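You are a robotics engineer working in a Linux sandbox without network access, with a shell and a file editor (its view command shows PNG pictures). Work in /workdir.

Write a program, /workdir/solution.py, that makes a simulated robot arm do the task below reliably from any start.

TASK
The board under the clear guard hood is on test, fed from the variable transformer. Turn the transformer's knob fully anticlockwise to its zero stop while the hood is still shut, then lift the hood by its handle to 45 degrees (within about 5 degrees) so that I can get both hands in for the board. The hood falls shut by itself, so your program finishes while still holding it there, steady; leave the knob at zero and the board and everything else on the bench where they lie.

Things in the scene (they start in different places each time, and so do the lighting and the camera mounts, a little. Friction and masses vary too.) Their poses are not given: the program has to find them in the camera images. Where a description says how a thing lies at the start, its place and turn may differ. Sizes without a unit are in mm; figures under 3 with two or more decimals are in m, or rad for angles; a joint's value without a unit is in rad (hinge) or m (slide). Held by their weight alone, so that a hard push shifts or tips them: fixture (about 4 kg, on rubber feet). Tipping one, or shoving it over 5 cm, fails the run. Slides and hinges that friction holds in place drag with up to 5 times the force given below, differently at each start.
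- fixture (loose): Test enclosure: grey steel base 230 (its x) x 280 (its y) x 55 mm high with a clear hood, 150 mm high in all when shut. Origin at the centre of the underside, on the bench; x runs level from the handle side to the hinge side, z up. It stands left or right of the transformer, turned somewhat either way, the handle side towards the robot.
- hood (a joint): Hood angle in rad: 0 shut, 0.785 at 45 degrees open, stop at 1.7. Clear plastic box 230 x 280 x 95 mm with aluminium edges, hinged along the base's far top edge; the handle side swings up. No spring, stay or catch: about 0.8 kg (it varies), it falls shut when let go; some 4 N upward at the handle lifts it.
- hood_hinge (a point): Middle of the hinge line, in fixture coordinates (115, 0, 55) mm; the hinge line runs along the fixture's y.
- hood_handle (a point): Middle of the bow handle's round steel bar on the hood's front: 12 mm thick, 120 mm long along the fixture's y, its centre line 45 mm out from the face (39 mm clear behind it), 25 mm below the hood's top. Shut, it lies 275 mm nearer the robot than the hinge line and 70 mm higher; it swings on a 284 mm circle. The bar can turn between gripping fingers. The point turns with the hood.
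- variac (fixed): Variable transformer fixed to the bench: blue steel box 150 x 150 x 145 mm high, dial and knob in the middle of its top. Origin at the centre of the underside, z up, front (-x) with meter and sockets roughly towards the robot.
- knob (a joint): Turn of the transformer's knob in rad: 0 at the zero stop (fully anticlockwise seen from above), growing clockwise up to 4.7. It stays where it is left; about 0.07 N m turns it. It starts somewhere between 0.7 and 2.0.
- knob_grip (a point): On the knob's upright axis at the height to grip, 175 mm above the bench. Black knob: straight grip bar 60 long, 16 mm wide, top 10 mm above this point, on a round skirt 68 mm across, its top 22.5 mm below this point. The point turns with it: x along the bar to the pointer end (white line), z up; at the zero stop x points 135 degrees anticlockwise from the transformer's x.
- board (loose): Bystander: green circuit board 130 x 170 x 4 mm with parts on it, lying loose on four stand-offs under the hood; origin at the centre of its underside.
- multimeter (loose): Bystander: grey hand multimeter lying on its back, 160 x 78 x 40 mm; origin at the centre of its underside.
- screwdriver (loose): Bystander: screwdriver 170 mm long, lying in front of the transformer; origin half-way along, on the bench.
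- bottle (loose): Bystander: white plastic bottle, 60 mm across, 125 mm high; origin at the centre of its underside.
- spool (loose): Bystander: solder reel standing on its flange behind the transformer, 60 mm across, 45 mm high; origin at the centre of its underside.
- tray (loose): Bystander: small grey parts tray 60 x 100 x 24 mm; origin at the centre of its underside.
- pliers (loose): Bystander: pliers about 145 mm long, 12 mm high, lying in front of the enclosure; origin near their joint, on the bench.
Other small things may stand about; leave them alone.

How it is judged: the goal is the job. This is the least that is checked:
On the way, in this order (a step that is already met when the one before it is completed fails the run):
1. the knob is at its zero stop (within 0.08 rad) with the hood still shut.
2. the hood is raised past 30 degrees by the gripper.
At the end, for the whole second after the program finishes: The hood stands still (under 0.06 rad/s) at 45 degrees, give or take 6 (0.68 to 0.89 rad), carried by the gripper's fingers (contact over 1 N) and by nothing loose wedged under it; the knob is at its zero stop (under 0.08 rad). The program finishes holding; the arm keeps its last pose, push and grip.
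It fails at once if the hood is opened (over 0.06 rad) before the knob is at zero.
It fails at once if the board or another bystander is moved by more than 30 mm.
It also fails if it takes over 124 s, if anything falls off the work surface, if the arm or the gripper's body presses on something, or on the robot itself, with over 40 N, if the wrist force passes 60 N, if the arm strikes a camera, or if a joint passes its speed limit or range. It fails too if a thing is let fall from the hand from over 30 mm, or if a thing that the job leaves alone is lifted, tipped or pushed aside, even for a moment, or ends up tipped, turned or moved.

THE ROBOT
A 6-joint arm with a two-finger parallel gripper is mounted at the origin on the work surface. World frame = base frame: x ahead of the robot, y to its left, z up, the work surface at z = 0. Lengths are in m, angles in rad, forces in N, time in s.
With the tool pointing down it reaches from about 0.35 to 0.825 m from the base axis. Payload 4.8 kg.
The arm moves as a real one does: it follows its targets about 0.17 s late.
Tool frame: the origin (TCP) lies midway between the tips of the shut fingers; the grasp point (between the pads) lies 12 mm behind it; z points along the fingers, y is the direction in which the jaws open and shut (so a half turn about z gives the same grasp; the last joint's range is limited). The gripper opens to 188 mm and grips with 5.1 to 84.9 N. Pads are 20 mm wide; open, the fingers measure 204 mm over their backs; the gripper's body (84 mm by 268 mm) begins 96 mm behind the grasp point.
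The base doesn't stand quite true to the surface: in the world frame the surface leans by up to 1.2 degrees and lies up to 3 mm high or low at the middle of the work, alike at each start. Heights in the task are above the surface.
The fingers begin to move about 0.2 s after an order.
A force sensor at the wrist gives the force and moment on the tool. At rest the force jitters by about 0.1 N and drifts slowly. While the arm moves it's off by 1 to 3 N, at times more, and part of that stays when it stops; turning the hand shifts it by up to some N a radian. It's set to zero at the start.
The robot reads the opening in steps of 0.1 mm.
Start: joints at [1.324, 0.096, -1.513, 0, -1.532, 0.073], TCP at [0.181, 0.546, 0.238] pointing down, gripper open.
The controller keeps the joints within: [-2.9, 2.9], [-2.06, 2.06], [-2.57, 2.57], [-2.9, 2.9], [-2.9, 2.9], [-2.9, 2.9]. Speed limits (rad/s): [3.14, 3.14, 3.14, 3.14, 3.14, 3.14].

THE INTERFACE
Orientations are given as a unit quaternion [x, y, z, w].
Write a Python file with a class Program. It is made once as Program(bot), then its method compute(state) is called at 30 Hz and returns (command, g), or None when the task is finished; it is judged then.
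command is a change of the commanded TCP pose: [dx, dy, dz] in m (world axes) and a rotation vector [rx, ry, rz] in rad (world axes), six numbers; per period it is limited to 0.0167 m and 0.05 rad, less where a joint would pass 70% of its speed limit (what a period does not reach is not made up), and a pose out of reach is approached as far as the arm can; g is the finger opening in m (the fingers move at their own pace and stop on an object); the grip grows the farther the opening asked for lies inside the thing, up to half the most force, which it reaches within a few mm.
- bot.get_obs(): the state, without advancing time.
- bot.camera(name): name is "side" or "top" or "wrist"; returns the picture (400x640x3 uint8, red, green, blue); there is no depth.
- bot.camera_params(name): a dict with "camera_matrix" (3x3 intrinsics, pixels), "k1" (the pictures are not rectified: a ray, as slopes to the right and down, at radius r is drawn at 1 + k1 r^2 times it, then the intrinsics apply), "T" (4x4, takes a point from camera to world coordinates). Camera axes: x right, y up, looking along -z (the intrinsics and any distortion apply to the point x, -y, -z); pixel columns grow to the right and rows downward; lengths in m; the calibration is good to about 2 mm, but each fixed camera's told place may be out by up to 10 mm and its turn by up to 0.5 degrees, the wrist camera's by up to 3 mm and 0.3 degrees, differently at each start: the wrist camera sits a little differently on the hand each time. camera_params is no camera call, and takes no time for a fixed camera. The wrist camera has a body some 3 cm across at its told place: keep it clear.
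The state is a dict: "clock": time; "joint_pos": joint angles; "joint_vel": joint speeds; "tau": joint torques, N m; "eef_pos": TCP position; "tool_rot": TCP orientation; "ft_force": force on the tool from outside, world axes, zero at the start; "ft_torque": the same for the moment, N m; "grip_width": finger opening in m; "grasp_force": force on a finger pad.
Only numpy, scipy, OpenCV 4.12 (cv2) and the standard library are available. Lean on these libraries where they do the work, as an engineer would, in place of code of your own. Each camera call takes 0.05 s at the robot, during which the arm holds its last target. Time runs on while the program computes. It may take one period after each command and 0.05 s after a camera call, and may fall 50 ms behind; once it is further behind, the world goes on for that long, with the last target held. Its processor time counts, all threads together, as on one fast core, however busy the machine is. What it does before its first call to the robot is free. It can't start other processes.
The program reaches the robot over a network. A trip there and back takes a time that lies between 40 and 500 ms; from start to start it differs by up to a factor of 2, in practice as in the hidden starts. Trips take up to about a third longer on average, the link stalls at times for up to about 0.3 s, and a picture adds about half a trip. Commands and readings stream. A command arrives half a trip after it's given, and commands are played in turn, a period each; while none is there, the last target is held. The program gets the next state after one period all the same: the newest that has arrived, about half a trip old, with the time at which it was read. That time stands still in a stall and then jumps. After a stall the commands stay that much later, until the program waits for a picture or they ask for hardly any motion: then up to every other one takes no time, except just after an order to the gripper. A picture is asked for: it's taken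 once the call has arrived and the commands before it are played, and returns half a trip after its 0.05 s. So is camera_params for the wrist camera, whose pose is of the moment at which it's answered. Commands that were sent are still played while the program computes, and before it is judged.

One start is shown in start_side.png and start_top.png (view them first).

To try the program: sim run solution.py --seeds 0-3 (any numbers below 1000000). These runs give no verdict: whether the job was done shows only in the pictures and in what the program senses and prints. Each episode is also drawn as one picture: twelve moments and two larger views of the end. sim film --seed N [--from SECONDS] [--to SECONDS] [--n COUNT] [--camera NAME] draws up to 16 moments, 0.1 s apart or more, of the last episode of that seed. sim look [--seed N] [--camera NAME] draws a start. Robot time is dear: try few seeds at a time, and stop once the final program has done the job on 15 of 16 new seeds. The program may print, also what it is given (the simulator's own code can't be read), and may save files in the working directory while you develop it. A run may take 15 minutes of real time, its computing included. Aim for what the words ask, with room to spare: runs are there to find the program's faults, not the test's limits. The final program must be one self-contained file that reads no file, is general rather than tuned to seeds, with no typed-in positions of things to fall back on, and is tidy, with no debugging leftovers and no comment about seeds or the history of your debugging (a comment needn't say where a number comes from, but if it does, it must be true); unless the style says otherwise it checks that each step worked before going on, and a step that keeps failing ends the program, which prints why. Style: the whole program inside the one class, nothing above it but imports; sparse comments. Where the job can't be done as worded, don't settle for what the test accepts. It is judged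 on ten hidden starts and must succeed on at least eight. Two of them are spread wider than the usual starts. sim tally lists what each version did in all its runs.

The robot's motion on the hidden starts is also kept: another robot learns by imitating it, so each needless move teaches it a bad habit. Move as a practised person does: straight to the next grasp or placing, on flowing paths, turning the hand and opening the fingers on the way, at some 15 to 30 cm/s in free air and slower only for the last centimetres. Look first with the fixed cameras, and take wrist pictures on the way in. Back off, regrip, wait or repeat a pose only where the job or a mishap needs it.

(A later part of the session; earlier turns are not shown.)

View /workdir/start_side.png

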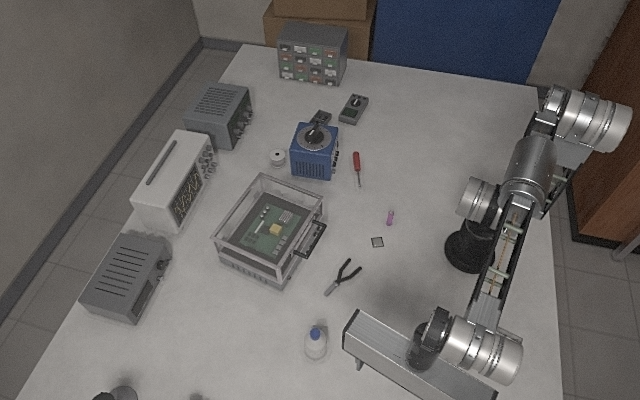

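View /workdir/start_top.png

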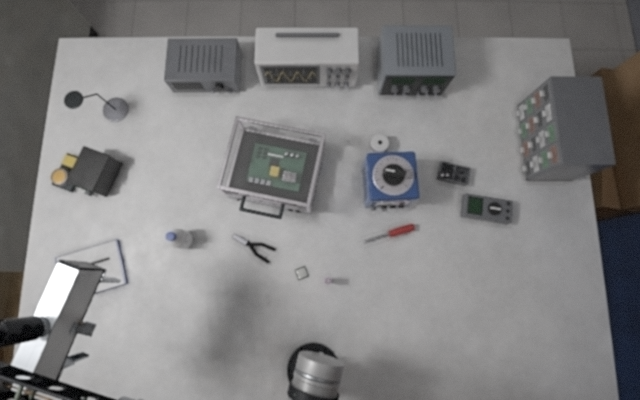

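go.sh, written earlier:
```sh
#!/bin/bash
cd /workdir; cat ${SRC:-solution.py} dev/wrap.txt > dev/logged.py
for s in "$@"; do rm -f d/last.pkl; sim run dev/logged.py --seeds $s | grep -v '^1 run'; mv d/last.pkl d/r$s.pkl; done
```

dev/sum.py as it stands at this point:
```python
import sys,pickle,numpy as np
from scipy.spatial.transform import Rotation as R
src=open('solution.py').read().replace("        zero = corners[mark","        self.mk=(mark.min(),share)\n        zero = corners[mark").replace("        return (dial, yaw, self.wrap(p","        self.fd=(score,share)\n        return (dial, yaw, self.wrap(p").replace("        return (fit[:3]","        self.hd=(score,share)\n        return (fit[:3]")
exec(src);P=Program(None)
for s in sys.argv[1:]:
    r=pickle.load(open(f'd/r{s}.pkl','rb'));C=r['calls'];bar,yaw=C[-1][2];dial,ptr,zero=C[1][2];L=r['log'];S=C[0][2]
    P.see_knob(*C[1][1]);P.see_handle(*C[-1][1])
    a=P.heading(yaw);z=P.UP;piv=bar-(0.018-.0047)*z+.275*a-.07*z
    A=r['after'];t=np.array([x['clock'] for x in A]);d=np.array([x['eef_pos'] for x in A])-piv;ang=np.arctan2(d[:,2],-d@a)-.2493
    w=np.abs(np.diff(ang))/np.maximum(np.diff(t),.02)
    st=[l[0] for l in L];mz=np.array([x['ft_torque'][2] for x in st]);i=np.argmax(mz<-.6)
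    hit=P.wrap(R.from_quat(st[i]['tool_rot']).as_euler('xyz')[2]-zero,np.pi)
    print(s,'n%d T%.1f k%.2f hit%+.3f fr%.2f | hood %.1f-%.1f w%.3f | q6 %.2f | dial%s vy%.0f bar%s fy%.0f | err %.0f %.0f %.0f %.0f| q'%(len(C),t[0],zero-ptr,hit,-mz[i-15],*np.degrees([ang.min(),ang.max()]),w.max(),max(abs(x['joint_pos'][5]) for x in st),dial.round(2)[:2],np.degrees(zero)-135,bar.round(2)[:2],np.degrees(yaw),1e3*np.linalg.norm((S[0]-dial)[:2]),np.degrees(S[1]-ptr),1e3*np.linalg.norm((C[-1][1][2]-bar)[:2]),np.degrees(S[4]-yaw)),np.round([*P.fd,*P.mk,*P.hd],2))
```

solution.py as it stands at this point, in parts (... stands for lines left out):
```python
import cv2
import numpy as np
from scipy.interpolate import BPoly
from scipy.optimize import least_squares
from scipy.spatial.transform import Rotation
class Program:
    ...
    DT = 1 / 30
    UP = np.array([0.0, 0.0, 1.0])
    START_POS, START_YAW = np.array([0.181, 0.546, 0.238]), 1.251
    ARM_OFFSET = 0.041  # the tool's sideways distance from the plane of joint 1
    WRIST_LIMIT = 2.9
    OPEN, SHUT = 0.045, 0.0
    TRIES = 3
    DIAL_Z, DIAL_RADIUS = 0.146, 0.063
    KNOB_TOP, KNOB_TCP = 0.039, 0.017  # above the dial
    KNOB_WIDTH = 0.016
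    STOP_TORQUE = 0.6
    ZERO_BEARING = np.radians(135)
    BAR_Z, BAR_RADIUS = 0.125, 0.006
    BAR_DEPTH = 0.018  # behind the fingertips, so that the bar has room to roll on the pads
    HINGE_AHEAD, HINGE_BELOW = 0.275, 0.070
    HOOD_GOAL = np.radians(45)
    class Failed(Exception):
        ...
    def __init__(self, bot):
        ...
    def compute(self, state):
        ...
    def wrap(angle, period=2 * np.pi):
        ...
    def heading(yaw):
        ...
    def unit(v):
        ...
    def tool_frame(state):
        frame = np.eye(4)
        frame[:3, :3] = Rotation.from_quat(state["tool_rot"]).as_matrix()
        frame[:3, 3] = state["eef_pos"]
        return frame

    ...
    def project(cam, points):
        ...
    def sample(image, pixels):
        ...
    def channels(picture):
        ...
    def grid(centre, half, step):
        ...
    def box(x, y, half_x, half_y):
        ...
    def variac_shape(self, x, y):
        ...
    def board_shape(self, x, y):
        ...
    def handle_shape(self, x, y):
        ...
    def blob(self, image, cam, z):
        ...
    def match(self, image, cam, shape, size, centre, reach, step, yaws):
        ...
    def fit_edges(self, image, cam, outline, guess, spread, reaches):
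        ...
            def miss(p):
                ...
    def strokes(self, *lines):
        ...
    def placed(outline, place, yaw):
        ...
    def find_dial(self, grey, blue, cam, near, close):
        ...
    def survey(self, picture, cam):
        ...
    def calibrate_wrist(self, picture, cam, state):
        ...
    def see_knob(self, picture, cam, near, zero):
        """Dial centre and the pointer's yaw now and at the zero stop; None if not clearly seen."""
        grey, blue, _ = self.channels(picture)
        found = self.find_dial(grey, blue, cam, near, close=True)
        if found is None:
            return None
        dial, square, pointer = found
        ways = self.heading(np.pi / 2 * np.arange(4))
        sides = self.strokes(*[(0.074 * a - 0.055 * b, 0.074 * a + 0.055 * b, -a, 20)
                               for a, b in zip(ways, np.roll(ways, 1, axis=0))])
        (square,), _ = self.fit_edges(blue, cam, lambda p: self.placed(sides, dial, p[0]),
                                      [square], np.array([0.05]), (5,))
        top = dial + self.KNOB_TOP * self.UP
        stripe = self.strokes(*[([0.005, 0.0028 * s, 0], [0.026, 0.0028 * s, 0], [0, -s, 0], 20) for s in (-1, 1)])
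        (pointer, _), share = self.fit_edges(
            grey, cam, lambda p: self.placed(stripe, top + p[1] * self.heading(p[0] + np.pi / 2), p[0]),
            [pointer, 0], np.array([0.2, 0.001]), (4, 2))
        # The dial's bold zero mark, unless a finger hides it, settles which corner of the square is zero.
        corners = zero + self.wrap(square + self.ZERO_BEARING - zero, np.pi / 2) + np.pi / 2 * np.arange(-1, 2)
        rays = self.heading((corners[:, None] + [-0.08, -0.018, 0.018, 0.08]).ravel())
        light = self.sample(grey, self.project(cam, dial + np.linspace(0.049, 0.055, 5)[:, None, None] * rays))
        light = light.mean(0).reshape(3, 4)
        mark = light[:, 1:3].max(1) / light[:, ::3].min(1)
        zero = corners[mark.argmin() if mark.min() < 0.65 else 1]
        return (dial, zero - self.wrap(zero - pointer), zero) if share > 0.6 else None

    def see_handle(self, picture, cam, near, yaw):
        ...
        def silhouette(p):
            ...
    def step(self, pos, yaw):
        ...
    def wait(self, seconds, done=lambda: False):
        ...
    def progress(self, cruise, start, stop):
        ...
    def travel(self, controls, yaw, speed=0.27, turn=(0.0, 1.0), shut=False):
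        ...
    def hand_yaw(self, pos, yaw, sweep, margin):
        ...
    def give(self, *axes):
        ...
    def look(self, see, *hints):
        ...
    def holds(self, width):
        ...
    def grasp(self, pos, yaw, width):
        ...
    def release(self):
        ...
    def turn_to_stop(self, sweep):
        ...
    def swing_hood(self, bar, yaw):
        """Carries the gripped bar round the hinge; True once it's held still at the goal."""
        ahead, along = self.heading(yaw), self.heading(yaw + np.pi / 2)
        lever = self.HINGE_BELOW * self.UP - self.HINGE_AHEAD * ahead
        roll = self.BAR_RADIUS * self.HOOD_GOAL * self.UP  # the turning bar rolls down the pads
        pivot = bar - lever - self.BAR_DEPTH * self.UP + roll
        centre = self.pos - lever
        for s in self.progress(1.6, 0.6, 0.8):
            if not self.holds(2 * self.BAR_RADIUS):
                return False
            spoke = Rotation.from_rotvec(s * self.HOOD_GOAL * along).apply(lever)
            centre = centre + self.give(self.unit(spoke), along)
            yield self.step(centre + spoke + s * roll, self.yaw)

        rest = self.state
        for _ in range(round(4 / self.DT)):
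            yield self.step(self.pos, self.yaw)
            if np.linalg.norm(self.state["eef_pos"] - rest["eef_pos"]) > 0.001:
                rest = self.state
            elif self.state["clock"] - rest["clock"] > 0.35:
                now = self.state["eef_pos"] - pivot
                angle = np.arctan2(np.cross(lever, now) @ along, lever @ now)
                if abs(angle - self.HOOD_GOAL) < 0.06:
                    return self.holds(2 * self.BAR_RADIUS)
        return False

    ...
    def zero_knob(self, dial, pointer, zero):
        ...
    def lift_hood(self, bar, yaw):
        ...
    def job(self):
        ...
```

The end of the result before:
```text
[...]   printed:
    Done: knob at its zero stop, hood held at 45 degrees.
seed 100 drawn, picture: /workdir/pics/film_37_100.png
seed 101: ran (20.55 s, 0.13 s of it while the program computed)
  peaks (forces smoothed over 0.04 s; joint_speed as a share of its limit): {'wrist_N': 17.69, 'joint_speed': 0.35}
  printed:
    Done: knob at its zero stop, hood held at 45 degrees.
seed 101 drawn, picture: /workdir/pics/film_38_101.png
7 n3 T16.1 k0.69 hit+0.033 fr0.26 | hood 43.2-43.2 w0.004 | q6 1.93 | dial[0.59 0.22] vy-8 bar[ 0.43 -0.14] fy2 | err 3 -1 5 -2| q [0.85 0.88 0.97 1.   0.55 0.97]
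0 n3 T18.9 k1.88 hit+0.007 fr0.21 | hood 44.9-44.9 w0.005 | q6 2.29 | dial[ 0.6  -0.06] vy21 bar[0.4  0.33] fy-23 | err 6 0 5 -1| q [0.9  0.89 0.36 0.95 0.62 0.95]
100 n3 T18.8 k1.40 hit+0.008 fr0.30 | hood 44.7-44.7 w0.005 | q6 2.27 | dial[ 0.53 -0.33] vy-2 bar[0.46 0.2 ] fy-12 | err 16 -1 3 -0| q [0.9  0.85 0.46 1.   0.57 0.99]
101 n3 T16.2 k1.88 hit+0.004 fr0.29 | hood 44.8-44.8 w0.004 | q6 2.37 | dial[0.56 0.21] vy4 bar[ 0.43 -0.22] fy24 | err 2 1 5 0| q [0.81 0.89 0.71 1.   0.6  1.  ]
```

```bash
cd /workdir; python3 - <<'E'
s=open('solution.py').read()
a=s.index("        # The dial's bold zero mark");b=s.index("        return (dial, zero - self.wrap")
s=s[:a]+"        zero = zero + self.wrap(square + self.ZERO_BEARING - zero, np.pi / 2)\n"+s[b:]
s=s.replace('''        for s in self.progress(1.6, 0.6, 0.8):''','''        for s in self.progress(1.6, 0.6, 0.8):''')
s=s.replace('''        frame = np.eye(4)''','''        frame = np.eye(4)''')
open('solution.py','w').write(s)
t=open('dev/sum.py').read().replace('"        zero = corners[mark","        self.mk=(mark.min(),share)\\n        zero = corners[mark"','"        zero = zero + self","        self.mk=(share,)\\n        zero = zero + self"')
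open('dev/sum.py','w').write(t)
E
cat solution.py; python3 dev/sum.py 7 0
```

```text
import cv2
import numpy as np
from scipy.interpolate import BPoly
from scipy.optimize import least_squares
from scipy.spatial.transform import Rotation


class Program:
    """Turns the transformer's knob to its zero stop, then lifts the hood to 45 degrees and holds it."""

    DT = 1 / 30
    UP = np.array([0.0, 0.0, 1.0])
    START_POS, START_YAW = np.array([0.181, 0.546, 0.238]), 1.251
    ARM_OFFSET = 0.041  # the tool's sideways distance from the plane of joint 1
    WRIST_LIMIT = 2.9
    OPEN, SHUT = 0.045, 0.0
    TRIES = 3

    DIAL_Z, DIAL_RADIUS = 0.146, 0.063
    KNOB_TOP, KNOB_TCP = 0.039, 0.017  # above the dial
    KNOB_WIDTH = 0.016
    STOP_TORQUE = 0.6
    ZERO_BEARING = np.radians(135)
    BAR_Z, BAR_RADIUS = 0.125, 0.006
    BAR_DEPTH = 0.018  # behind the fingertips, so that the bar has room to roll on the pads
    HINGE_AHEAD, HINGE_BELOW = 0.275, 0.070
    HOOD_GOAL = np.radians(45)

    class Failed(Exception):
        pass

    def __init__(self, bot):
        cv2.setNumThreads(1)
        self.bot = bot
        self.state = self.wrist = self.tare = None
        self.pos, self.yaw, self.opening = self.START_POS, self.START_YAW, self.OPEN
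        self.script = self.job()

    def compute(self, state):
        self.state = state
        try:
            return next(self.script, None)
        except self.Failed as why:
            print("Stopped:", why)
            return None

    # ---- geometry

    @staticmethod
    def wrap(angle, period=2 * np.pi):
        return (angle + period / 2) % period - period / 2

    @staticmethod
    def heading(yaw):
        return np.stack([np.cos(yaw), np.sin(yaw), np.zeros_like(yaw, dtype=float)], -1)

    @staticmethod
    def unit(v):
        return v / np.linalg.norm(v, axis=-1, keepdims=True)

    @staticmethod
    def tool_frame(state):
        frame = np.eye(4)
        frame[:3, :3] = Rotation.from_quat(state["tool_rot"]).as_matrix()
        frame[:3, 3] = state["eef_pos"]
        return frame

    # ---- vision

    @staticmethod
    def project(cam, points):
        local = (points - cam["T"][:3, 3]) @ cam["T"][:3, :3]
        ray = local[..., :2] / local[..., 2:] * [-1, 1]
        ray = ray * (1 + cam["k1"] * (ray ** 2).sum(-1, keepdims=True))
        return ray * np.diag(cam["camera_matrix"])[:2] + cam["camera_matrix"][:2, 2]

    @staticmethod
    def sample(image, pixels):
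        return cv2.remap(image, pixels.astype(np.float32), None, cv2.INTER_LINEAR, borderMode=cv2.BORDER_REPLICATE)

    @staticmethod
    def channels(picture):
        """Brightness, blueness and greenness, relative to the bench."""
        image = cv2.GaussianBlur(picture.astype(np.float32), (0, 0), 0.7) + 1
        r, g, b = cv2.split(image / np.median(image[::8, ::8].reshape(-1, 3), axis=0))
        total = r + g + b
        return total / 3, (b - r) / total, (g - (r + b) / 2) / total

    @staticmethod
    def grid(centre, half, step):
        nx, ny = np.round(np.broadcast_to(half, 2) / step).astype(int)
        x, y = np.mgrid[-nx:nx + 1, -ny:ny + 1] * step
        return np.stack([x, y, 0 * x], -1) + centre

    @staticmethod
    def box(x, y, half_x, half_y):
        return np.minimum(half_x - abs(x), half_y - abs(y))

    def variac_shape(self, x, y):
        return np.minimum(self.box(x, y, 0.075, 0.075), np.hypot(x, y) - self.DIAL_RADIUS)

    def board_shape(self, x, y):
        return self.box(x, y, 0.065, 0.085)

    def handle_shape(self, x, y):
        return np.maximum(self.box(x, y, 0.006, 0.066), self.box(x - 0.02, abs(y) - 0.06, 0.02, 0.006))

    def blob(self, image, cam, z):
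        """The place on the bench, at height z, around which the image is strongest."""
        points = self.grid([0.6, 0, z], [0.42, 0.65], 0.008)
        row, col = cv2.minMaxLoc(cv2.blur(self.sample(image, self.project(cam, points)), (19, 19)))[3][::-1]
        return points[row, col]

    def match(self, image, cam, shape, size, centre, reach, step, yaws):
        """Best correlation of a level shape (signed distance, positive inside): score, place, yaw."""
        points = self.grid(centre, size + reach, step)
        plan = self.sample(image, self.project(cam, points))
        patch = self.grid(np.zeros(3), size, step)
        best = (-1.0, centre, yaws[0])
        for yaw in yaws:
            depth = shape(patch @ self.heading(yaw), patch @ self.heading(yaw + np.pi / 2))
            model = np.clip(depth / step, -1, 1).astype(np.float32)
            _, score, _, (col, row) = cv2.minMaxLoc(cv2.matchTemplate(plan, model, cv2.TM_CCOEFF_NORMED))
            if score > best[0]:
                best = (score, points[row + len(patch) // 2, col + len(patch) // 2], yaw)
        return best

    def fit_edges(self, image, cam, outline, guess, spread, reaches):
        """Fits outline(params) -> (points, tangents, normals), across which the image rises along the normal.

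        Returns the parameters and the share of the outline that lies on an edge.
        """
        params = guess = np.asarray(guess, float)
        for reach in reaches:
            points, tangents, normals = outline(params)
            pixels = self.project(cam, points)
            across = self.unit(self.project(cam, points + 1e-4 * tangents) - pixels)[:, ::-1] * [1, -1]
            across *= np.sign(((self.project(cam, points + 1e-4 * normals) - pixels) * across).sum(1))[:, None]
            steps = np.arange(-reach, reach + 0.1, 0.25)
            line = pixels[:, None] + steps[:, None] * across[:, None]
            rise = self.sample(image, line + across[:, None]) - self.sample(image, line - across[:, None])
            peak = rise.max(1)
            seen = peak > 0.25 * np.median(peak)
            edge = line[np.arange(len(line)), rise.argmax(1)]

            def miss(p):
                return ((self.project(cam, outline(p)[0]) - edge) * across).sum(1)

            params = least_squares(lambda p: np.r_[miss(p)[seen], 0.3 * (p - guess) / spread], params,
                                   loss="cauchy", f_scale=reach / 6, x_scale=spread, max_nfev=12).x
        return params, np.mean(seen & (abs(miss(params)) < 0.8))

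    def strokes(self, *lines):
        """Outline made of straight pieces (start, end, normal, number of points)."""
        parts = [(np.linspace(a, b, n), np.tile(np.subtract(b, a), (n, 1)), np.tile(normal, (n, 1)))
                 for a, b, normal, n in lines]
        points, tangents, normals = (np.vstack(part).astype(float) for part in zip(*parts))
        return points, self.unit(tangents), normals

    @staticmethod
    def placed(outline, place, yaw):
        turn = Rotation.from_rotvec([0, 0, yaw]).as_matrix().T
        return outline[0] @ turn + place, outline[1] @ turn, outline[2] @ turn

    def find_dial(self, grey, blue, cam, near, close):
        """Dial centre, the square top's yaw (to a quarter turn) and the pointer's yaw; None if not seen."""
        score, dial, yaw = self.match(blue, cam, self.variac_shape, 0.1, near, 0.04, 0.002 if close else 0.003,
                                      np.radians(np.arange(-45, 45, 3)))
        angles = np.radians(np.arange(0, 360, 2))
        rays = self.heading(angles)
        rim = self.DIAL_RADIUS * rays, self.heading(angles + np.pi / 2), rays
        dial, share = self.fit_edges(blue, cam, lambda p: self.placed(rim, p, 0), dial,
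                                     np.full(3, 0.01), (7, 3) if close else (2,))
        if not close:  # from afar the dial's size says too little about its height
            sight = dial - cam["T"][:3, 3]
            dial = dial + sight * (self.DIAL_Z - dial[2]) / sight[2]
        radii = np.linspace(0.008, 0.022, 8)[:, None, None]
        light = self.sample(grey, self.project(cam, dial + self.KNOB_TOP * self.UP + radii * rays))
        pointer = angles[np.sort(light, axis=0)[:5].sum(0).argmax()]
        return (dial, yaw, self.wrap(pointer)) if score > 0.5 and share > 0.4 else None

    def survey(self, picture, cam):
        """Rough poses: dial, the pointer's yaw now and at zero, handle bar, the enclosure's yaw."""
        grey, blue, green = self.channels(picture)
        near = self.blob(np.clip(blue, 0.05, 0.15), cam, self.DIAL_Z)
        found = self.find_dial(grey, blue, cam, near, close=False)
        near = self.blob(np.clip(green, 0.005, 0.025), cam, 0.07)
        score, board, yaw = self.match(np.clip(green, -0.01, 0.05), cam, self.board_shape, 0.12, near, 0.04, 0.004,
                                       np.radians(np.arange(-90, 90, 4)))
        if found is None or score < 0.5:
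            return None
        near = np.r_[(board - 0.16 * self.heading(yaw))[:2], self.BAR_Z]
        thin = cv2.morphologyEx(np.log(grey), cv2.MORPH_BLACKHAT, np.ones((7, 7)))
        _, bar, yaw = self.match(thin, cam, self.handle_shape, 0.08, near, 0.036, 0.002,
                                 yaw + np.radians(np.arange(-14, 15, 2)))
        # Of the square's turns, take the one that best faces the robot with the knob in its starting range.
        dial, square, pointer = found
        fronts = square + np.pi / 2 * np.arange(-1, 2)
        turns = self.wrap(fronts + self.ZERO_BEARING - pointer)
        doubt = 2 * abs(turns - np.clip(turns, 0.7, 2.0)) + np.maximum(abs(fronts) - 0.7, 0)
        return dial, pointer, pointer + turns[doubt.argmin()], bar, yaw

    def calibrate_wrist(self, picture, cam, state):
        """The wrist camera in the tool frame, shifted so that it sees the pads' edges where they are."""
        cam = dict(cam, T=np.linalg.inv(self.tool_frame(state)) @ cam["T"])
        lines = []
        for y in np.array([-0.5, 0.5]) * state["grip_width"]:
            lines += [([-0.008, y, -0.002], [0.008, y, -0.002], [0, 0, 1], 12),
                      ([-0.01, y, -0.005], [-0.01, y, -0.024], [-1, 0, 0], 16)]
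        pads = self.strokes(*lines)
        shift, share = self.fit_edges(self.channels(picture)[0], cam, lambda p: self.placed(pads, p, 0),
                                      np.zeros(3), np.full(3, 0.002), (7, 3, 2))
        if share > 0.65 and np.linalg.norm(shift) < 0.0055:
            cam["T"][:3, 3] -= shift
        return cam

    def see_knob(self, picture, cam, near, zero):
        """Dial centre and the pointer's yaw now and at the zero stop; None if not clearly seen."""
        grey, blue, _ = self.channels(picture)
        found = self.find_dial(grey, blue, cam, near, close=True)
        if found is None:
            return None
        dial, square, pointer = found
        ways = self.heading(np.pi / 2 * np.arange(4))
        sides = self.strokes(*[(0.074 * a - 0.055 * b, 0.074 * a + 0.055 * b, -a, 20)
                               for a, b in zip(ways, np.roll(ways, 1, axis=0))])
        (square,), _ = self.fit_edges(blue, cam, lambda p: self.placed(sides, dial, p[0]),
                                      [square], np.array([0.05]), (5,))
        top = dial + self.KNOB_TOP * self.UP
        stripe = self.strokes(*[([0.005, 0.0028 * s, 0], [0.026, 0.0028 * s, 0], [0, -s, 0], 20) for s in (-1, 1)])
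        (pointer, _), share = self.fit_edges(
            grey, cam, lambda p: self.placed(stripe, top + p[1] * self.heading(p[0] + np.pi / 2), p[0]),
            [pointer, 0], np.array([0.2, 0.001]), (4, 2))
        zero = zero + self.wrap(square + self.ZERO_BEARING - zero, np.pi / 2)
        return (dial, zero - self.wrap(zero - pointer), zero) if share > 0.6 else None

    def see_handle(self, picture, cam, near, yaw):
        """Middle of the bar and the enclosure's yaw; None if not clearly seen."""
        grey = self.channels(picture)[0]
        thin = cv2.morphologyEx(grey, cv2.MORPH_BLACKHAT, np.ones((25, 25)))
        score, bar, yaw = self.match(thin, cam, self.handle_shape, 0.076, near, 0.036, 0.002,
                                     yaw + np.radians(np.arange(-14, 15, 2)))
        lines = []
        for s in (-1, 1):
            lines += [([0, -0.05, 0], [0, 0.05, 0], [s, 0, 0], 40)]
            lines += [([0.009, y, 0], [0.028, y, 0], [0, s, 0], 10) for y in (-0.06, 0.06)]
        axes = self.strokes(*lines)

        def silhouette(p):
            points, tangents, normals = self.placed(axes, p[:3], p[3])
            out = self.unit(np.cross(tangents, points - cam["T"][:3, 3]))
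            out *= np.sign((out * normals).sum(1))[:, None]
            return points + self.BAR_RADIUS * out, tangents, out

        fit, share = self.fit_edges(grey, cam, silhouette, np.r_[bar, yaw], np.array([0.01, 0.01, 0.005, 0.05]), (5, 3))
        return (fit[:3], fit[3]) if score > 0.3 and share > 0.5 else None

    # ---- motion

    def step(self, pos, yaw):
        command = np.r_[pos - self.pos, 0, 0, yaw - self.yaw]
        self.pos, self.yaw = pos, yaw
        return command, self.opening

    def wait(self, seconds, done=lambda: False):
        for _ in range(round(seconds / self.DT)):
            if done():
                break
            yield self.step(self.pos, self.yaw)
        return done()

    def progress(self, cruise, start, stop):
        """Fractions of a move, one per period: `cruise` seconds' worth at full speed, with smooth ramps."""
        total = max(cruise + (start + stop) / 2, start + stop)
        t = np.arange(self.DT / 2, total, self.DT)
        speed = (np.sin(np.pi / 2 * np.minimum([t / start, (total - t) / stop], 1)) ** 2).prod(0)
        return np.cumsum(speed) / speed.sum()

    def travel(self, controls, yaw, speed=0.27, turn=(0.0, 1.0), shut=False):
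        """Follows a Bezier curve, turning the hand over the given part of it; may shut the fingers on arrival."""
        curve = BPoly(np.array([self.pos, *controls])[:, None], [0, 1])
        u = np.linspace(0, 1, 200)
        length = np.r_[0, np.cumsum(np.linalg.norm(np.diff(curve(u), axis=0), axis=1) + 1e-9)]
        first = self.yaw
        cruise = max(length[-1] / speed, abs(yaw - first) / (turn[1] - turn[0]) / 0.85)
        for s in self.progress(cruise, 0.4, 0.6):
            if shut and (1 - s) * length[-1] < 0.0005:
                self.opening = self.SHUT
            turned = np.sin(np.pi / 2 * np.interp(s, turn, [0, 1])) ** 2
            yield self.step(curve(np.interp(s * length[-1], length, u)), first + turned * (yaw - first))

    def hand_yaw(self, pos, yaw, sweep, margin):
        """Of the equivalent grasps, the nearest that leaves the last joint room to turn on by `sweep`."""
        shoulder = np.arctan2(pos[1], pos[0]) + np.arcsin(self.ARM_OFFSET / np.hypot(*pos[:2]))
        options = [y for y in yaw + np.pi * np.arange(-2, 3)
                   if max(abs(shoulder - y), abs(shoulder - y - sweep)) < self.WRIST_LIMIT - margin]
        if not options:
            raise self.Failed("the wrist can't turn far enough")
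        return min(options, key=lambda y: abs(y - self.yaw))

    def give(self, *axes):
        """This period's yield to the wrist force along the given axes; slow, as the readings come late."""
        axes = np.array(axes)
        force = axes @ (self.state["ft_force"] - self.tare["ft_force"])
        return np.clip(force - np.clip(force, -2.5, 2.5), -15, 15) @ axes * 0.0003 * self.DT

    def look(self, see, *hints):
        """Takes a wrist picture as the arm comes to rest and returns what `see` makes of it."""
        yield from self.wait(0.15)
        picture = self.bot.camera("wrist")
        self.state = self.tare = self.bot.get_obs()
        if abs(self.state["joint_vel"]).max() > 0.1:
            return None
        if np.linalg.norm(self.state["eef_pos"] - self.pos) > 0.006:
            self.pos = self.state["eef_pos"]
        return see(picture, dict(self.wrist, T=self.tool_frame(self.state) @ self.wrist["T"]), *hints)

    def holds(self, width):
        return self.state["grasp_force"] > 15 and abs(self.state["grip_width"] - width) < 0.004

    def grasp(self, pos, yaw, width):
        above = np.r_[pos[:2], self.pos[2] - 0.02]
        yield from self.travel([above, above, pos], yaw, 0.15, turn=(0, 0.6), shut=True)
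        return (yield from self.wait(2.0, lambda: self.holds(width)))

    def release(self):
        self.opening = self.OPEN
        if not (yield from self.wait(2.5, lambda: self.state["grip_width"] > 0.022)):
            raise self.Failed("the fingers don't open")

    def turn_to_stop(self, sweep):
        """Turns the gripped knob anticlockwise, slowing before the stop; True if it's felt where expected."""
        goal, speed = self.yaw + sweep, 0.0
        for _ in range(round(8 / self.DT)):
            if self.state["ft_torque"][2] - self.tare["ft_torque"][2] < -self.STOP_TORQUE:
                frame = self.tool_frame(self.state)
                short = self.wrap(goal - np.arctan2(frame[1, 0], frame[0, 0]))
                return short < 0.05 and self.holds(self.KNOB_WIDTH)
            left = goal - self.yaw
            braking = np.sqrt(0.12 ** 2 + 4 * max(left + 0.02, 0))
            speed = min(speed + 3 * self.DT, 1.1, braking) if left > -0.15 else 0.0
            yield self.step(self.pos + self.give(*np.eye(3)), self.yaw + speed * self.DT)
        return False

    def swing_hood(self, bar, yaw):
        """Carries the gripped bar round the hinge; True once it's held still at the goal."""
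        ahead, along = self.heading(yaw), self.heading(yaw + np.pi / 2)
        lever = self.HINGE_BELOW * self.UP - self.HINGE_AHEAD * ahead
        roll = self.BAR_RADIUS * self.HOOD_GOAL * self.UP  # the turning bar rolls down the pads
        pivot = bar - lever - self.BAR_DEPTH * self.UP + roll
        centre = self.pos - lever
        for s in self.progress(1.6, 0.6, 0.8):
            if not self.holds(2 * self.BAR_RADIUS):
                return False
            spoke = Rotation.from_rotvec(s * self.HOOD_GOAL * along).apply(lever)
            centre = centre + self.give(self.unit(spoke), along)
            yield self.step(centre + spoke + s * roll, self.yaw)

        rest = self.state
        for _ in range(round(4 / self.DT)):
            yield self.step(self.pos, self.yaw)
            if np.linalg.norm(self.state["eef_pos"] - rest["eef_pos"]) > 0.001:
                rest = self.state
            elif self.state["clock"] - rest["clock"] > 0.35:
                now = self.state["eef_pos"] - pivot
                angle = np.arctan2(np.cross(lever, now) @ along, lever @ now)
                if abs(angle - self.HOOD_GOAL) < 0.06:
                    return self.holds(2 * self.BAR_RADIUS)
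        return False

    # ---- the job

    def zero_knob(self, dial, pointer, zero):
        """Returns where the dial really is, with the knob at zero and the fingers open around it."""
        hover = dial + 0.085 * self.UP
        middle = (self.pos + hover) / 2
        middle[:2] *= max(1, 2 * 0.42 / np.hypot(*middle[:2]) - 1)  # bow out round the arm's base
        yield from self.travel([middle, hover], self.hand_yaw(dial, pointer, zero - pointer, 0.18))
        for _ in range(self.TRIES):
            seen = yield from self.look(self.see_knob, dial, zero)
            if seen is None:
                why = "the knob isn't clearly seen"
                continue
            dial, pointer, zero = seen
            yaw = self.hand_yaw(dial, pointer, zero - pointer, 0.12)
            gripped = yield from self.grasp(dial + self.KNOB_TCP * self.UP, yaw, self.KNOB_WIDTH)
            done = gripped and (yield from self.turn_to_stop(zero - pointer))
            yield from self.release()
            if done:
                return dial
            why = "the knob doesn't reach its zero stop" if gripped else "the fingers don't get hold of the knob"
            yield from self.travel([dial + 0.085 * self.UP], self.yaw, 0.15)
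        raise self.Failed(why)

    def lift_hood(self, bar, yaw):
        hover = bar + 0.075 * self.UP
        clear = self.pos + 0.08 * self.UP
        yield from self.travel([clear, clear + 0.3 * (hover - clear), hover],
                               self.hand_yaw(bar, yaw + np.pi / 2, 0, 0.2), turn=(0.1, 1))
        for _ in range(self.TRIES):
            seen = yield from self.look(self.see_handle, bar, yaw)
            if seen is None:
                why = "the handle isn't clearly seen"
                continue
            bar, yaw = seen
            gripped = yield from self.grasp(bar - self.BAR_DEPTH * self.UP,
                                            self.hand_yaw(bar, yaw + np.pi / 2, 0, 0.05), 2 * self.BAR_RADIUS)
            if gripped and (yield from self.swing_hood(bar, yaw)):
                return
            if self.holds(2 * self.BAR_RADIUS):
                raise self.Failed("the hood is held, but doesn't come to rest at 45 degrees")
            why = "the handle slips from the fingers" if gripped else "the fingers don't get hold of the handle"
            yield from self.release()
            yield from self.travel([bar + 0.075 * self.UP], self.yaw, 0.15)
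        raise self.Failed(why)

    def job(self):
        self.wrist = self.calibrate_wrist(self.bot.camera("wrist"), self.bot.camera_params("wrist"), self.bot.get_obs())
        for _ in range(self.TRIES):
            scene = self.survey(self.bot.camera("top"), self.bot.camera_params("top"))
            if scene is not None:
                break
        else:
            raise self.Failed("the transformer and the enclosure aren't both to be seen")
        dial, pointer, zero, bar, yaw = scene
        true_dial = yield from self.zero_knob(dial, pointer, zero)
        # The fixed camera's error at the dial is much the same at the handle.
        yield from self.lift_hood(bar + (true_dial - dial) * [1, 1, 0], yaw)
        print("Done: knob at its zero stop, hood held at 45 degrees.")
7 n3 T16.1 k0.69 hit+0.033 fr0.26 | hood 43.2-43.2 w0.004 | q6 1.93 | dial[0.59 0.22] vy-8 bar[ 0.43 -0.14] fy2 | err 3 -1 5 -2| q [0.85 0.88 1.   0.55 0.97]
0 n3 T18.9 k1.88 hit+0.007 fr0.21 | hood 44.9-44.9 w0.005 | q6 2.29 | dial[ 0.6  -0.06] vy21 bar[0.4  0.33] fy-23 | err 6 0 5 -1| q [0.9  0.89 0.95 0.62 0.95]
```

```bash
cd /workdir; sed -i 's/return short < 0.05 and/return short < 0.07 and/' solution.py; S=$(seq 2000 2007); dev/go.sh $S | grep -v -e drawn -e printed | paste - - - | sed 's/peaks (.*limit)//'; python3 dev/sum.py $S; python3 dev/end.py $S
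```

View /workdir/dev/r.png

```text
seed 2000: ran (19.63 s, 0.12 s of it while the program computed)	  : {'wrist_N': 16.97, 'joint_speed': 0.35}	    Done: knob at its zero stop, hood held at 45 degrees.
seed 2001: ran (23.04 s, 0.12 s of it while the program computed)	  : {'wrist_N': 10.2, 'joint_speed': 0.36}	    Done: knob at its zero stop, hood held at 45 degrees.
seed 2002: ran (21.39 s, 0.12 s of it while the program computed)	  : {'wrist_N': 11.35, 'joint_speed': 0.35}	    Done: knob at its zero stop, hood held at 45 degrees.
seed 2003: ran (21.18 s, 0.12 s of it while the program computed)	  : {'wrist_N': 11.5, 'joint_speed': 0.35}	    Done: knob at its zero stop, hood held at 45 degrees.
seed 2004: ran (19.72 s, 0.12 s of it while the program computed)	  : {'wrist_N': 19.69, 'joint_speed': 0.35}	    Done: knob at its zero stop, hood held at 45 degrees.
seed 2005: ran (22.25 s, 0.13 s of it while the program computed)	  : {'wrist_N': 7.85, 'joint_speed': 0.59}	    Done: knob at its zero stop, hood held at 45 degrees.
seed 2006: ran (22.51 s, 0.12 s of it while the program computed)	  : {'wrist_N': 11.64, 'joint_speed': 0.59}	    Done: knob at its zero stop, hood held at 45 degrees.
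seed 2007: ran (21.11 s, 0.12 s of it while the program computed)	  : {'wrist_N': 13.66, 'joint_speed': 0.35}	    Done: knob at its zero stop, hood held at 45 degrees.
2000 n3 T15.3 k0.81 hit+0.032 fr0.31 | hood 43.9-43.9 w0.004 | q6 2.22 | dial[0.53 0.33] vy3 bar[ 0.43 -0.16] fy22 | err 5 1 4 -0| q [0.8  0.87 1.   0.61 1.  ]
2001 n3 T18.9 k1.74 hit-0.001 fr0.33 | hood 45.0-45.0 w0.004 | q6 2.61 | dial[0.55 0.29] vy40 bar[ 0.4  -0.21] fy43 | err 10 -1 6 -1| q [0.78 0.87 1.   0.35 1.  ]
2002 n3 T16.6 k1.05 hit+0.011 fr0.29 | hood 44.4-44.4 w0.004 | q6 2.22 | dial[0.6  0.26] vy9 bar[ 0.47 -0.23] fy15 | err 13 -2 5 -1| q [0.85 0.84 1.   0.59 0.92]
2003 n3 T16.3 k1.01 hit+0.019 fr0.33 | hood 45.0-45.0 w0.011 | q6 2.47 | dial[0.47 0.31] vy-15 bar[ 0.47 -0.27] fy26 | err 8 -2 4 -0| q [0.83 0.86 1.   0.55 0.92]
2004 n3 T15.5 k1.09 hit+0.031 fr0.12 | hood 44.7-44.7 w0.006 | q6 2.51 | dial[0.52 0.21] vy-4 bar[ 0.42 -0.23] fy31 | err 5 -2 4 -1| q [0.76 0.87 1.   0.63 0.97]
2005 n3 T17.4 k1.01 hit+0.022 fr0.21 | hood 44.8-44.9 w0.004 | q6 2.12 | dial[ 0.57 -0.11] vy25 bar[0.44 0.26] fy6 | err 4 -2 3 -2| q [0.83 0.88 1.   0.53 0.98]
2006 n3 T18.0 k1.17 hit+0.012 fr0.29 | hood 45.0-45.0 w0.003 | q6 2.32 | dial[ 0.47 -0.29] vy2 bar[0.49 0.14] fy-21 | err 11 0 2 -1| q [0.89 0.9  0.8  0.59 0.98]
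2007 n3 T16.4 k0.76 hit+0.030 fr0.27 | hood 44.6-44.6 w0.004 | q6 2.40 | dial[0.61 0.11] vy-14 bar[ 0.39 -0.25] fy19 | err 5 -2 5 1| q [0.85 0.88 1.   0.62 0.93]
```

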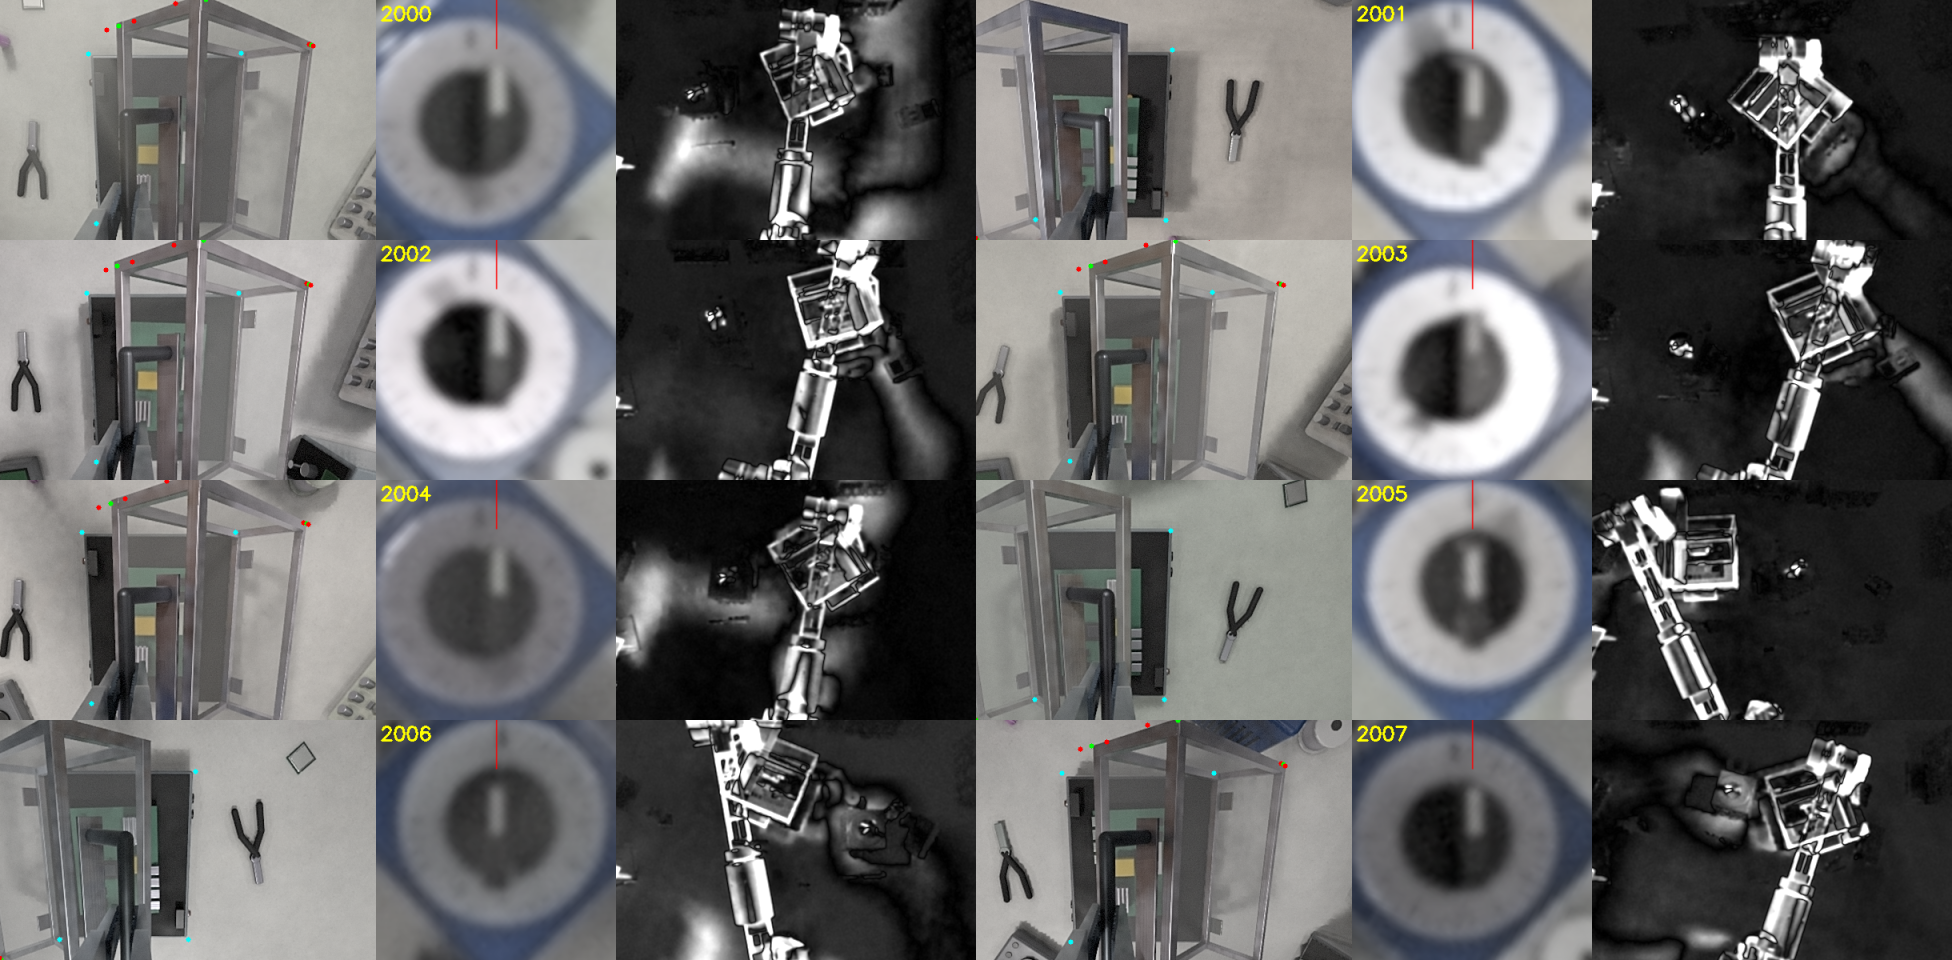

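```bash
cd /workdir; python3 - <<'E'
import pickle,cv2,numpy as np
from solution import *
P=Program(None);rows=[]
for s in (2001,2005,2003):
    r=pickle.load(open(f'd/r{s}.pkl','rb'));im,cam,near,yaw=r['calls'][-1][1];g=P.channels(im)[0]
    t=cv2.morphologyEx(g,cv2.MORPH_BLACKHAT,np.ones((25,25)));t2=cv2.morphologyEx(np.log(g),cv2.MORPH_BLACKHAT,np.ones((25,25)))
    rows.append(np.hstack([im[...,::-1]]+[cv2.cvtColor(np.clip(x,0,255).astype(np.uint8),cv2.COLOR_GRAY2BGR) for x in (t*250,t2*150)]))
cv2.imwrite('dev/r.png',np.vstack(rows))
import glob
for f in sorted(glob.glob('d/r*.pkl')):
    r=pickle.load(open(f,'rb'));im,cam,near,yaw=r['calls'][-1][1];g=P.channels(im)[0];bar=r['calls'][-1][2][0];o=[]
    bh=lambda x:cv2.morphologyEx(x,cv2.MORPH_BLACKHAT,np.ones((25,25)))
    for t in (bh(g),bh(np.log(g)),bh(np.minimum(g,1)),bh(np.minimum(g,.8)),-np.minimum(g,.8)):
        sc,b,y=P.match(t,cam,P.handle_shape,.076,near,.036,.002,yaw+np.radians(np.arange(-14,15,2)));o.append('%.2f %4.1f'%(sc,1e3*np.linalg.norm((b-bar)[:2])))
    print(f,*o,sep=' | ')
E
```

View /workdir/dev/r.png

```text
d/r0.pkl | 0.62  0.5 | 0.54  0.5 | 0.57  0.5 | 0.53  0.5 | 0.48  0.5
d/r100.pkl | 0.57  0.7 | 0.57  0.7 | 0.53  0.7 | 0.47  0.7 | 0.45  0.7
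d/r101.pkl | 0.60  2.2 | 0.57  1.4 | 0.53  1.4 | 0.50  1.4 | 0.49  1.4
d/r12.pkl | 0.61  0.4 | 0.58  0.4 | 0.57  0.4 | 0.51  0.4 | 0.49  0.4
d/r13.pkl | 0.64  1.9 | 0.62  1.9 | 0.59  1.9 | 0.55  1.9 | 0.48  1.9
d/r14.pkl | 0.59  0.2 | 0.58  0.2 | 0.54  0.2 | 0.52  0.2 | 0.52  0.2
d/r15.pkl | 0.55  0.8 | 0.57  0.8 | 0.55  0.8 | 0.55  0.8 | 0.53  0.8
d/r2.pkl | 0.69  0.7 | 0.65  1.3 | 0.63  0.7 | 0.62  0.7 | 0.56  0.7
d/r2000.pkl | 0.61  0.7 | 0.56  0.7 | 0.49  0.7 | 0.33  1.6 | 0.29  1.6
d/r2001.pkl | 0.35  1.0 | 0.36  1.0 | 0.41  1.0 | 0.47  1.0 | 0.47  1.0
d/r2002.pkl | 0.59  1.3 | 0.54  1.3 | 0.56  1.3 | 0.53  1.3 | 0.51  1.3
d/r2003.pkl | 0.55  2.6 | 0.59  1.9 | 0.58  2.6 | 0.64  1.9 | 0.62  1.9
d/r2004.pkl | 0.63  2.0 | 0.62  2.0 | 0.62  2.0 | 0.61  2.0 | 0.60  2.0
d/r2005.pkl | 0.53  1.1 | 0.53  1.1 | 0.54  1.1 | 0.51  1.1 | 0.50  1.1
d/r2006.pkl | 0.59  0.3 | 0.56  1.9 | 0.54  1.9 | 0.50  1.9 | 0.49  1.9
d/r2007.pkl | 0.62  1.3 | 0.57  1.6 | 0.54  1.6 | 0.50  1.6 | 0.48  1.3
d/r6.pkl | 0.60  0.6 | 0.59  0.6 | 0.55  0.6 | 0.53  0.6 | 0.51  0.6
d/r7.pkl | 0.55  1.4 | 0.53  1.4 | 0.58  1.4 | 0.56  1.4 | 0.54  1.4
d/r9.pkl | 0.61  3.0 | 0.60  3.0 | 0.58  3.0 | 0.57  3.0 | 0.52  3.0
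```

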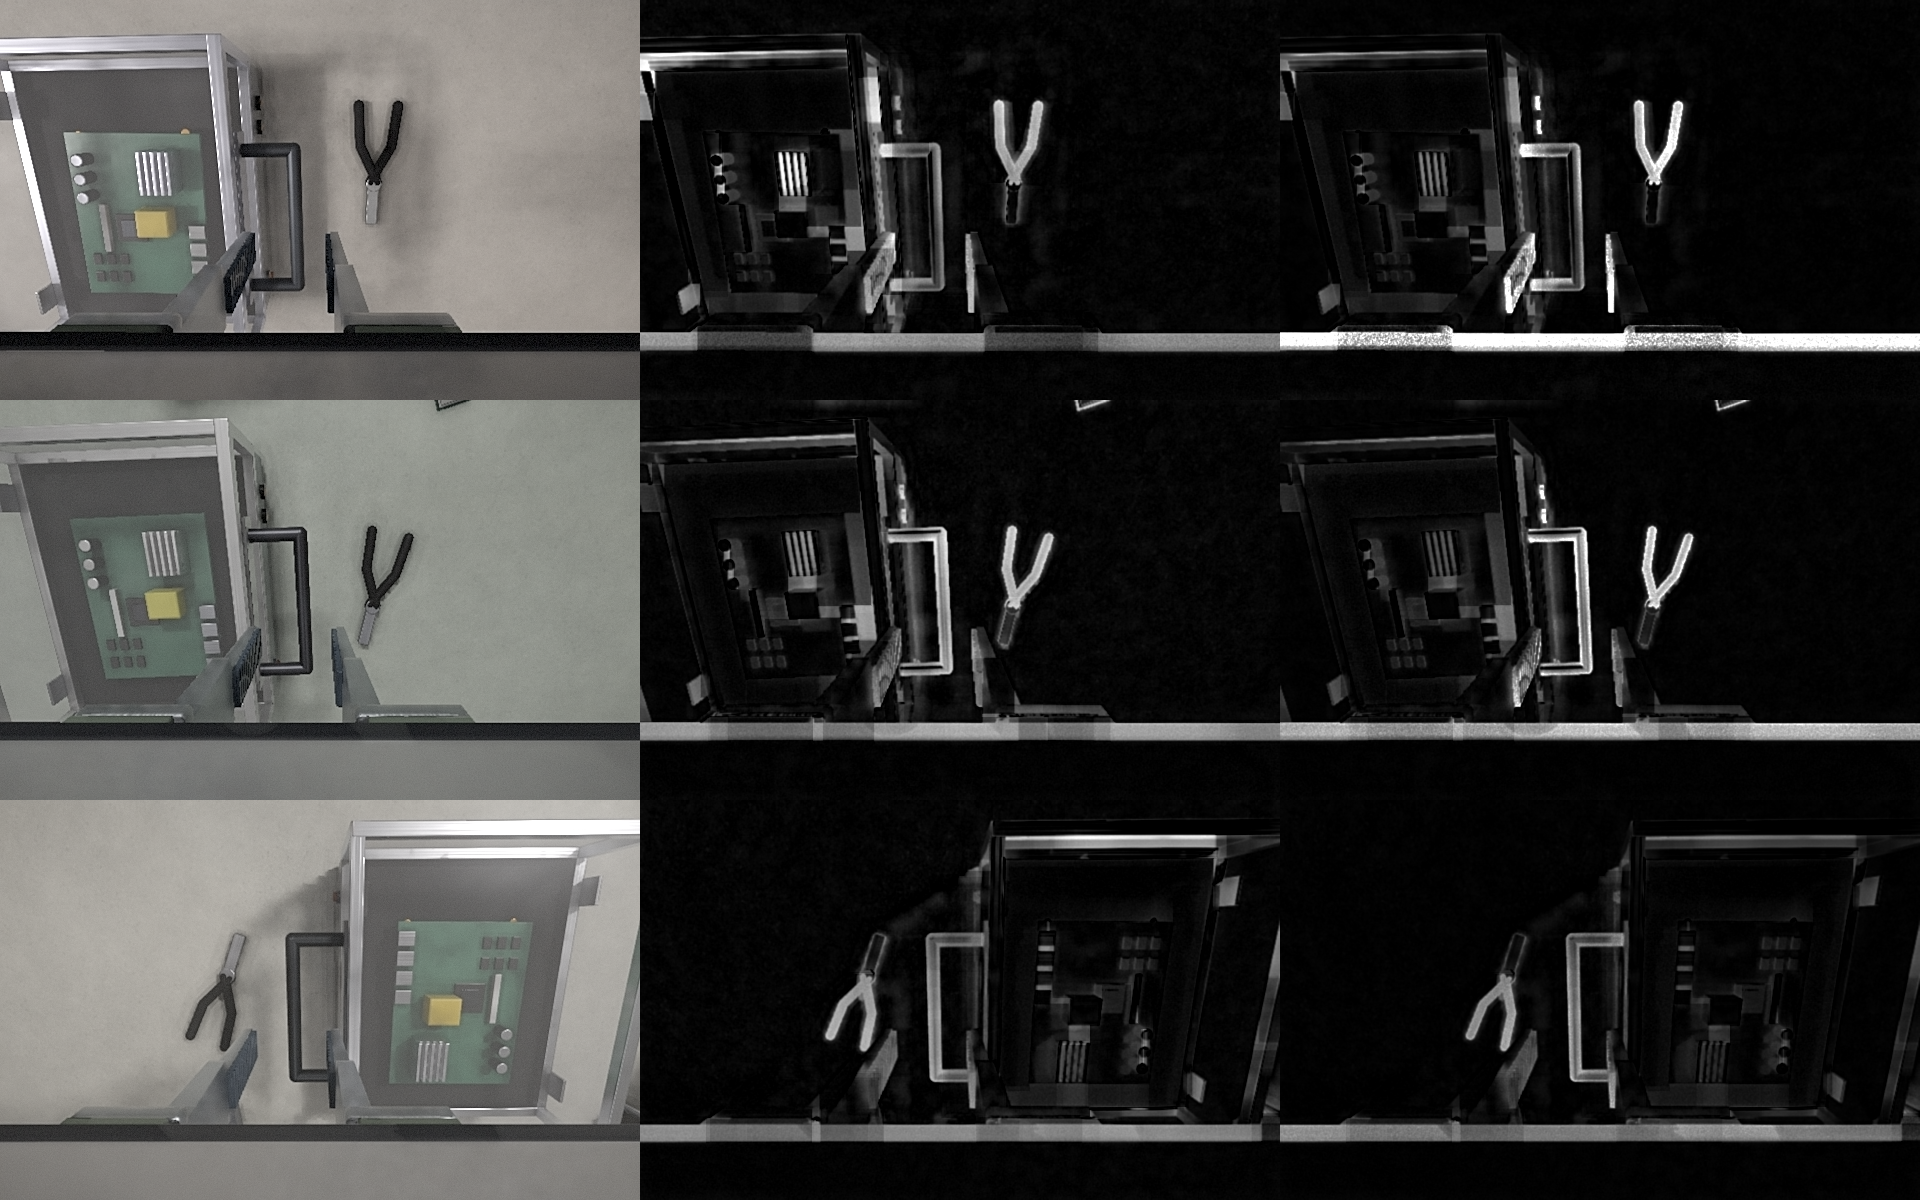

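```bash
cd /workdir; python3 - <<'E'
s=open('solution.py').read()
s=s.replace('''cv2.morphologyEx(grey, cv2.MORPH_BLACKHAT, np.ones((25, 25)))
        score, bar, yaw = self.match(thin, cam, self.handle_shape, 0.076, near, 0.036, 0.002,
                                     yaw +''','''cv2.morphologyEx(np.minimum(grey, 1), cv2.MORPH_BLACKHAT, np.ones((25, 25)))
        _, bar, yaw = self.match(thin, cam, self.handle_shape, 0.076, near, 0.036, 0.002,
                                 yaw +''').replace("if score > 0.3 and share > 0.5 else","if share > 0.6 else")
s=s.replace("self.yaw)\n\n        rest = self.state","self.yaw)\n        rest = self.state")
open('solution.py','w').write(s)
import glob,pickle,numpy as np
exec(s.replace("        return (fit[:3]","        self.sh=share\n        return (fit[:3]"));P=Program(None);rng=np.random.default_rng(0)
for f in sorted(glob.glob('d/r*.pkl')):
    r=pickle.load(open(f,'rb'));im,cam,near,yaw=r['calls'][-1][1];bar,y=r['calls'][-1][2]
    e=[];sh=[]
    for k in range(6):
        o=P.see_handle(im,cam,near+rng.uniform(-.02,.02,3)*[1,1,.2],yaw+rng.uniform(-.15,.15));e.append((1e3*np.linalg.norm((o[0]-bar)[:2]),1e3*abs(o[0]-bar)[2],np.degrees(abs(o[1]-y))));sh.append(P.sh)
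    w=[]
    for d in (-.08,.07,.12): P.see_handle(im,cam,near+d*P.heading(yaw),yaw);w.append(P.sh)
    print(f,np.max(e,0).round(1),'true %.2f wrong %.2f'%(min(sh),max(w)))
E
sed -i 's/self.hd=(score,share)/self.hd=(share,)/' dev/sum.py
```

```text
d/r0.pkl [0.  0.2 0. ] true 0.95 wrong 0.32
d/r100.pkl [0.1 0.3 0. ] true 0.99 wrong 0.35
d/r101.pkl [0.1 0.1 0. ] true 1.00 wrong 0.38
d/r12.pkl [0.  0.1 0. ] true 0.97 wrong 0.28
d/r13.pkl [0. 0. 0.] true 0.95 wrong 0.29
d/r14.pkl [0. 0. 0.] true 0.98 wrong 0.42
d/r15.pkl [0.1 0.2 0. ] true 0.96 wrong 0.42
d/r2.pkl [0.1 0.1 0. ] true 0.97 wrong 0.29
d/r2000.pkl [0.1 0.2 0. ] true 1.00 wrong 0.28
d/r2001.pkl [0.1 0.2 0. ] true 1.00 wrong 0.51
d/r2002.pkl [0.  0.1 0. ] true 0.93 wrong 0.28
d/r2003.pkl [0.1 0.1 0. ] true 0.92 wrong 0.35
d/r2004.pkl [0.  0.1 0. ] true 0.97 wrong 0.53
d/r2005.pkl [0.  0.1 0. ] true 0.98 wrong 0.28
d/r2006.pkl [0.  0.1 0. ] true 0.97 wrong 0.29
d/r2007.pkl [0.  0.1 0. ] true 0.93 wrong 0.33
d/r6.pkl [0.  0.3 0.1] true 0.93 wrong 0.26
d/r7.pkl [0.  0.1 0. ] true 0.93 wrong 0.42
d/r9.pkl [0.  0.1 0. ] true 0.99 wrong 0.40
```

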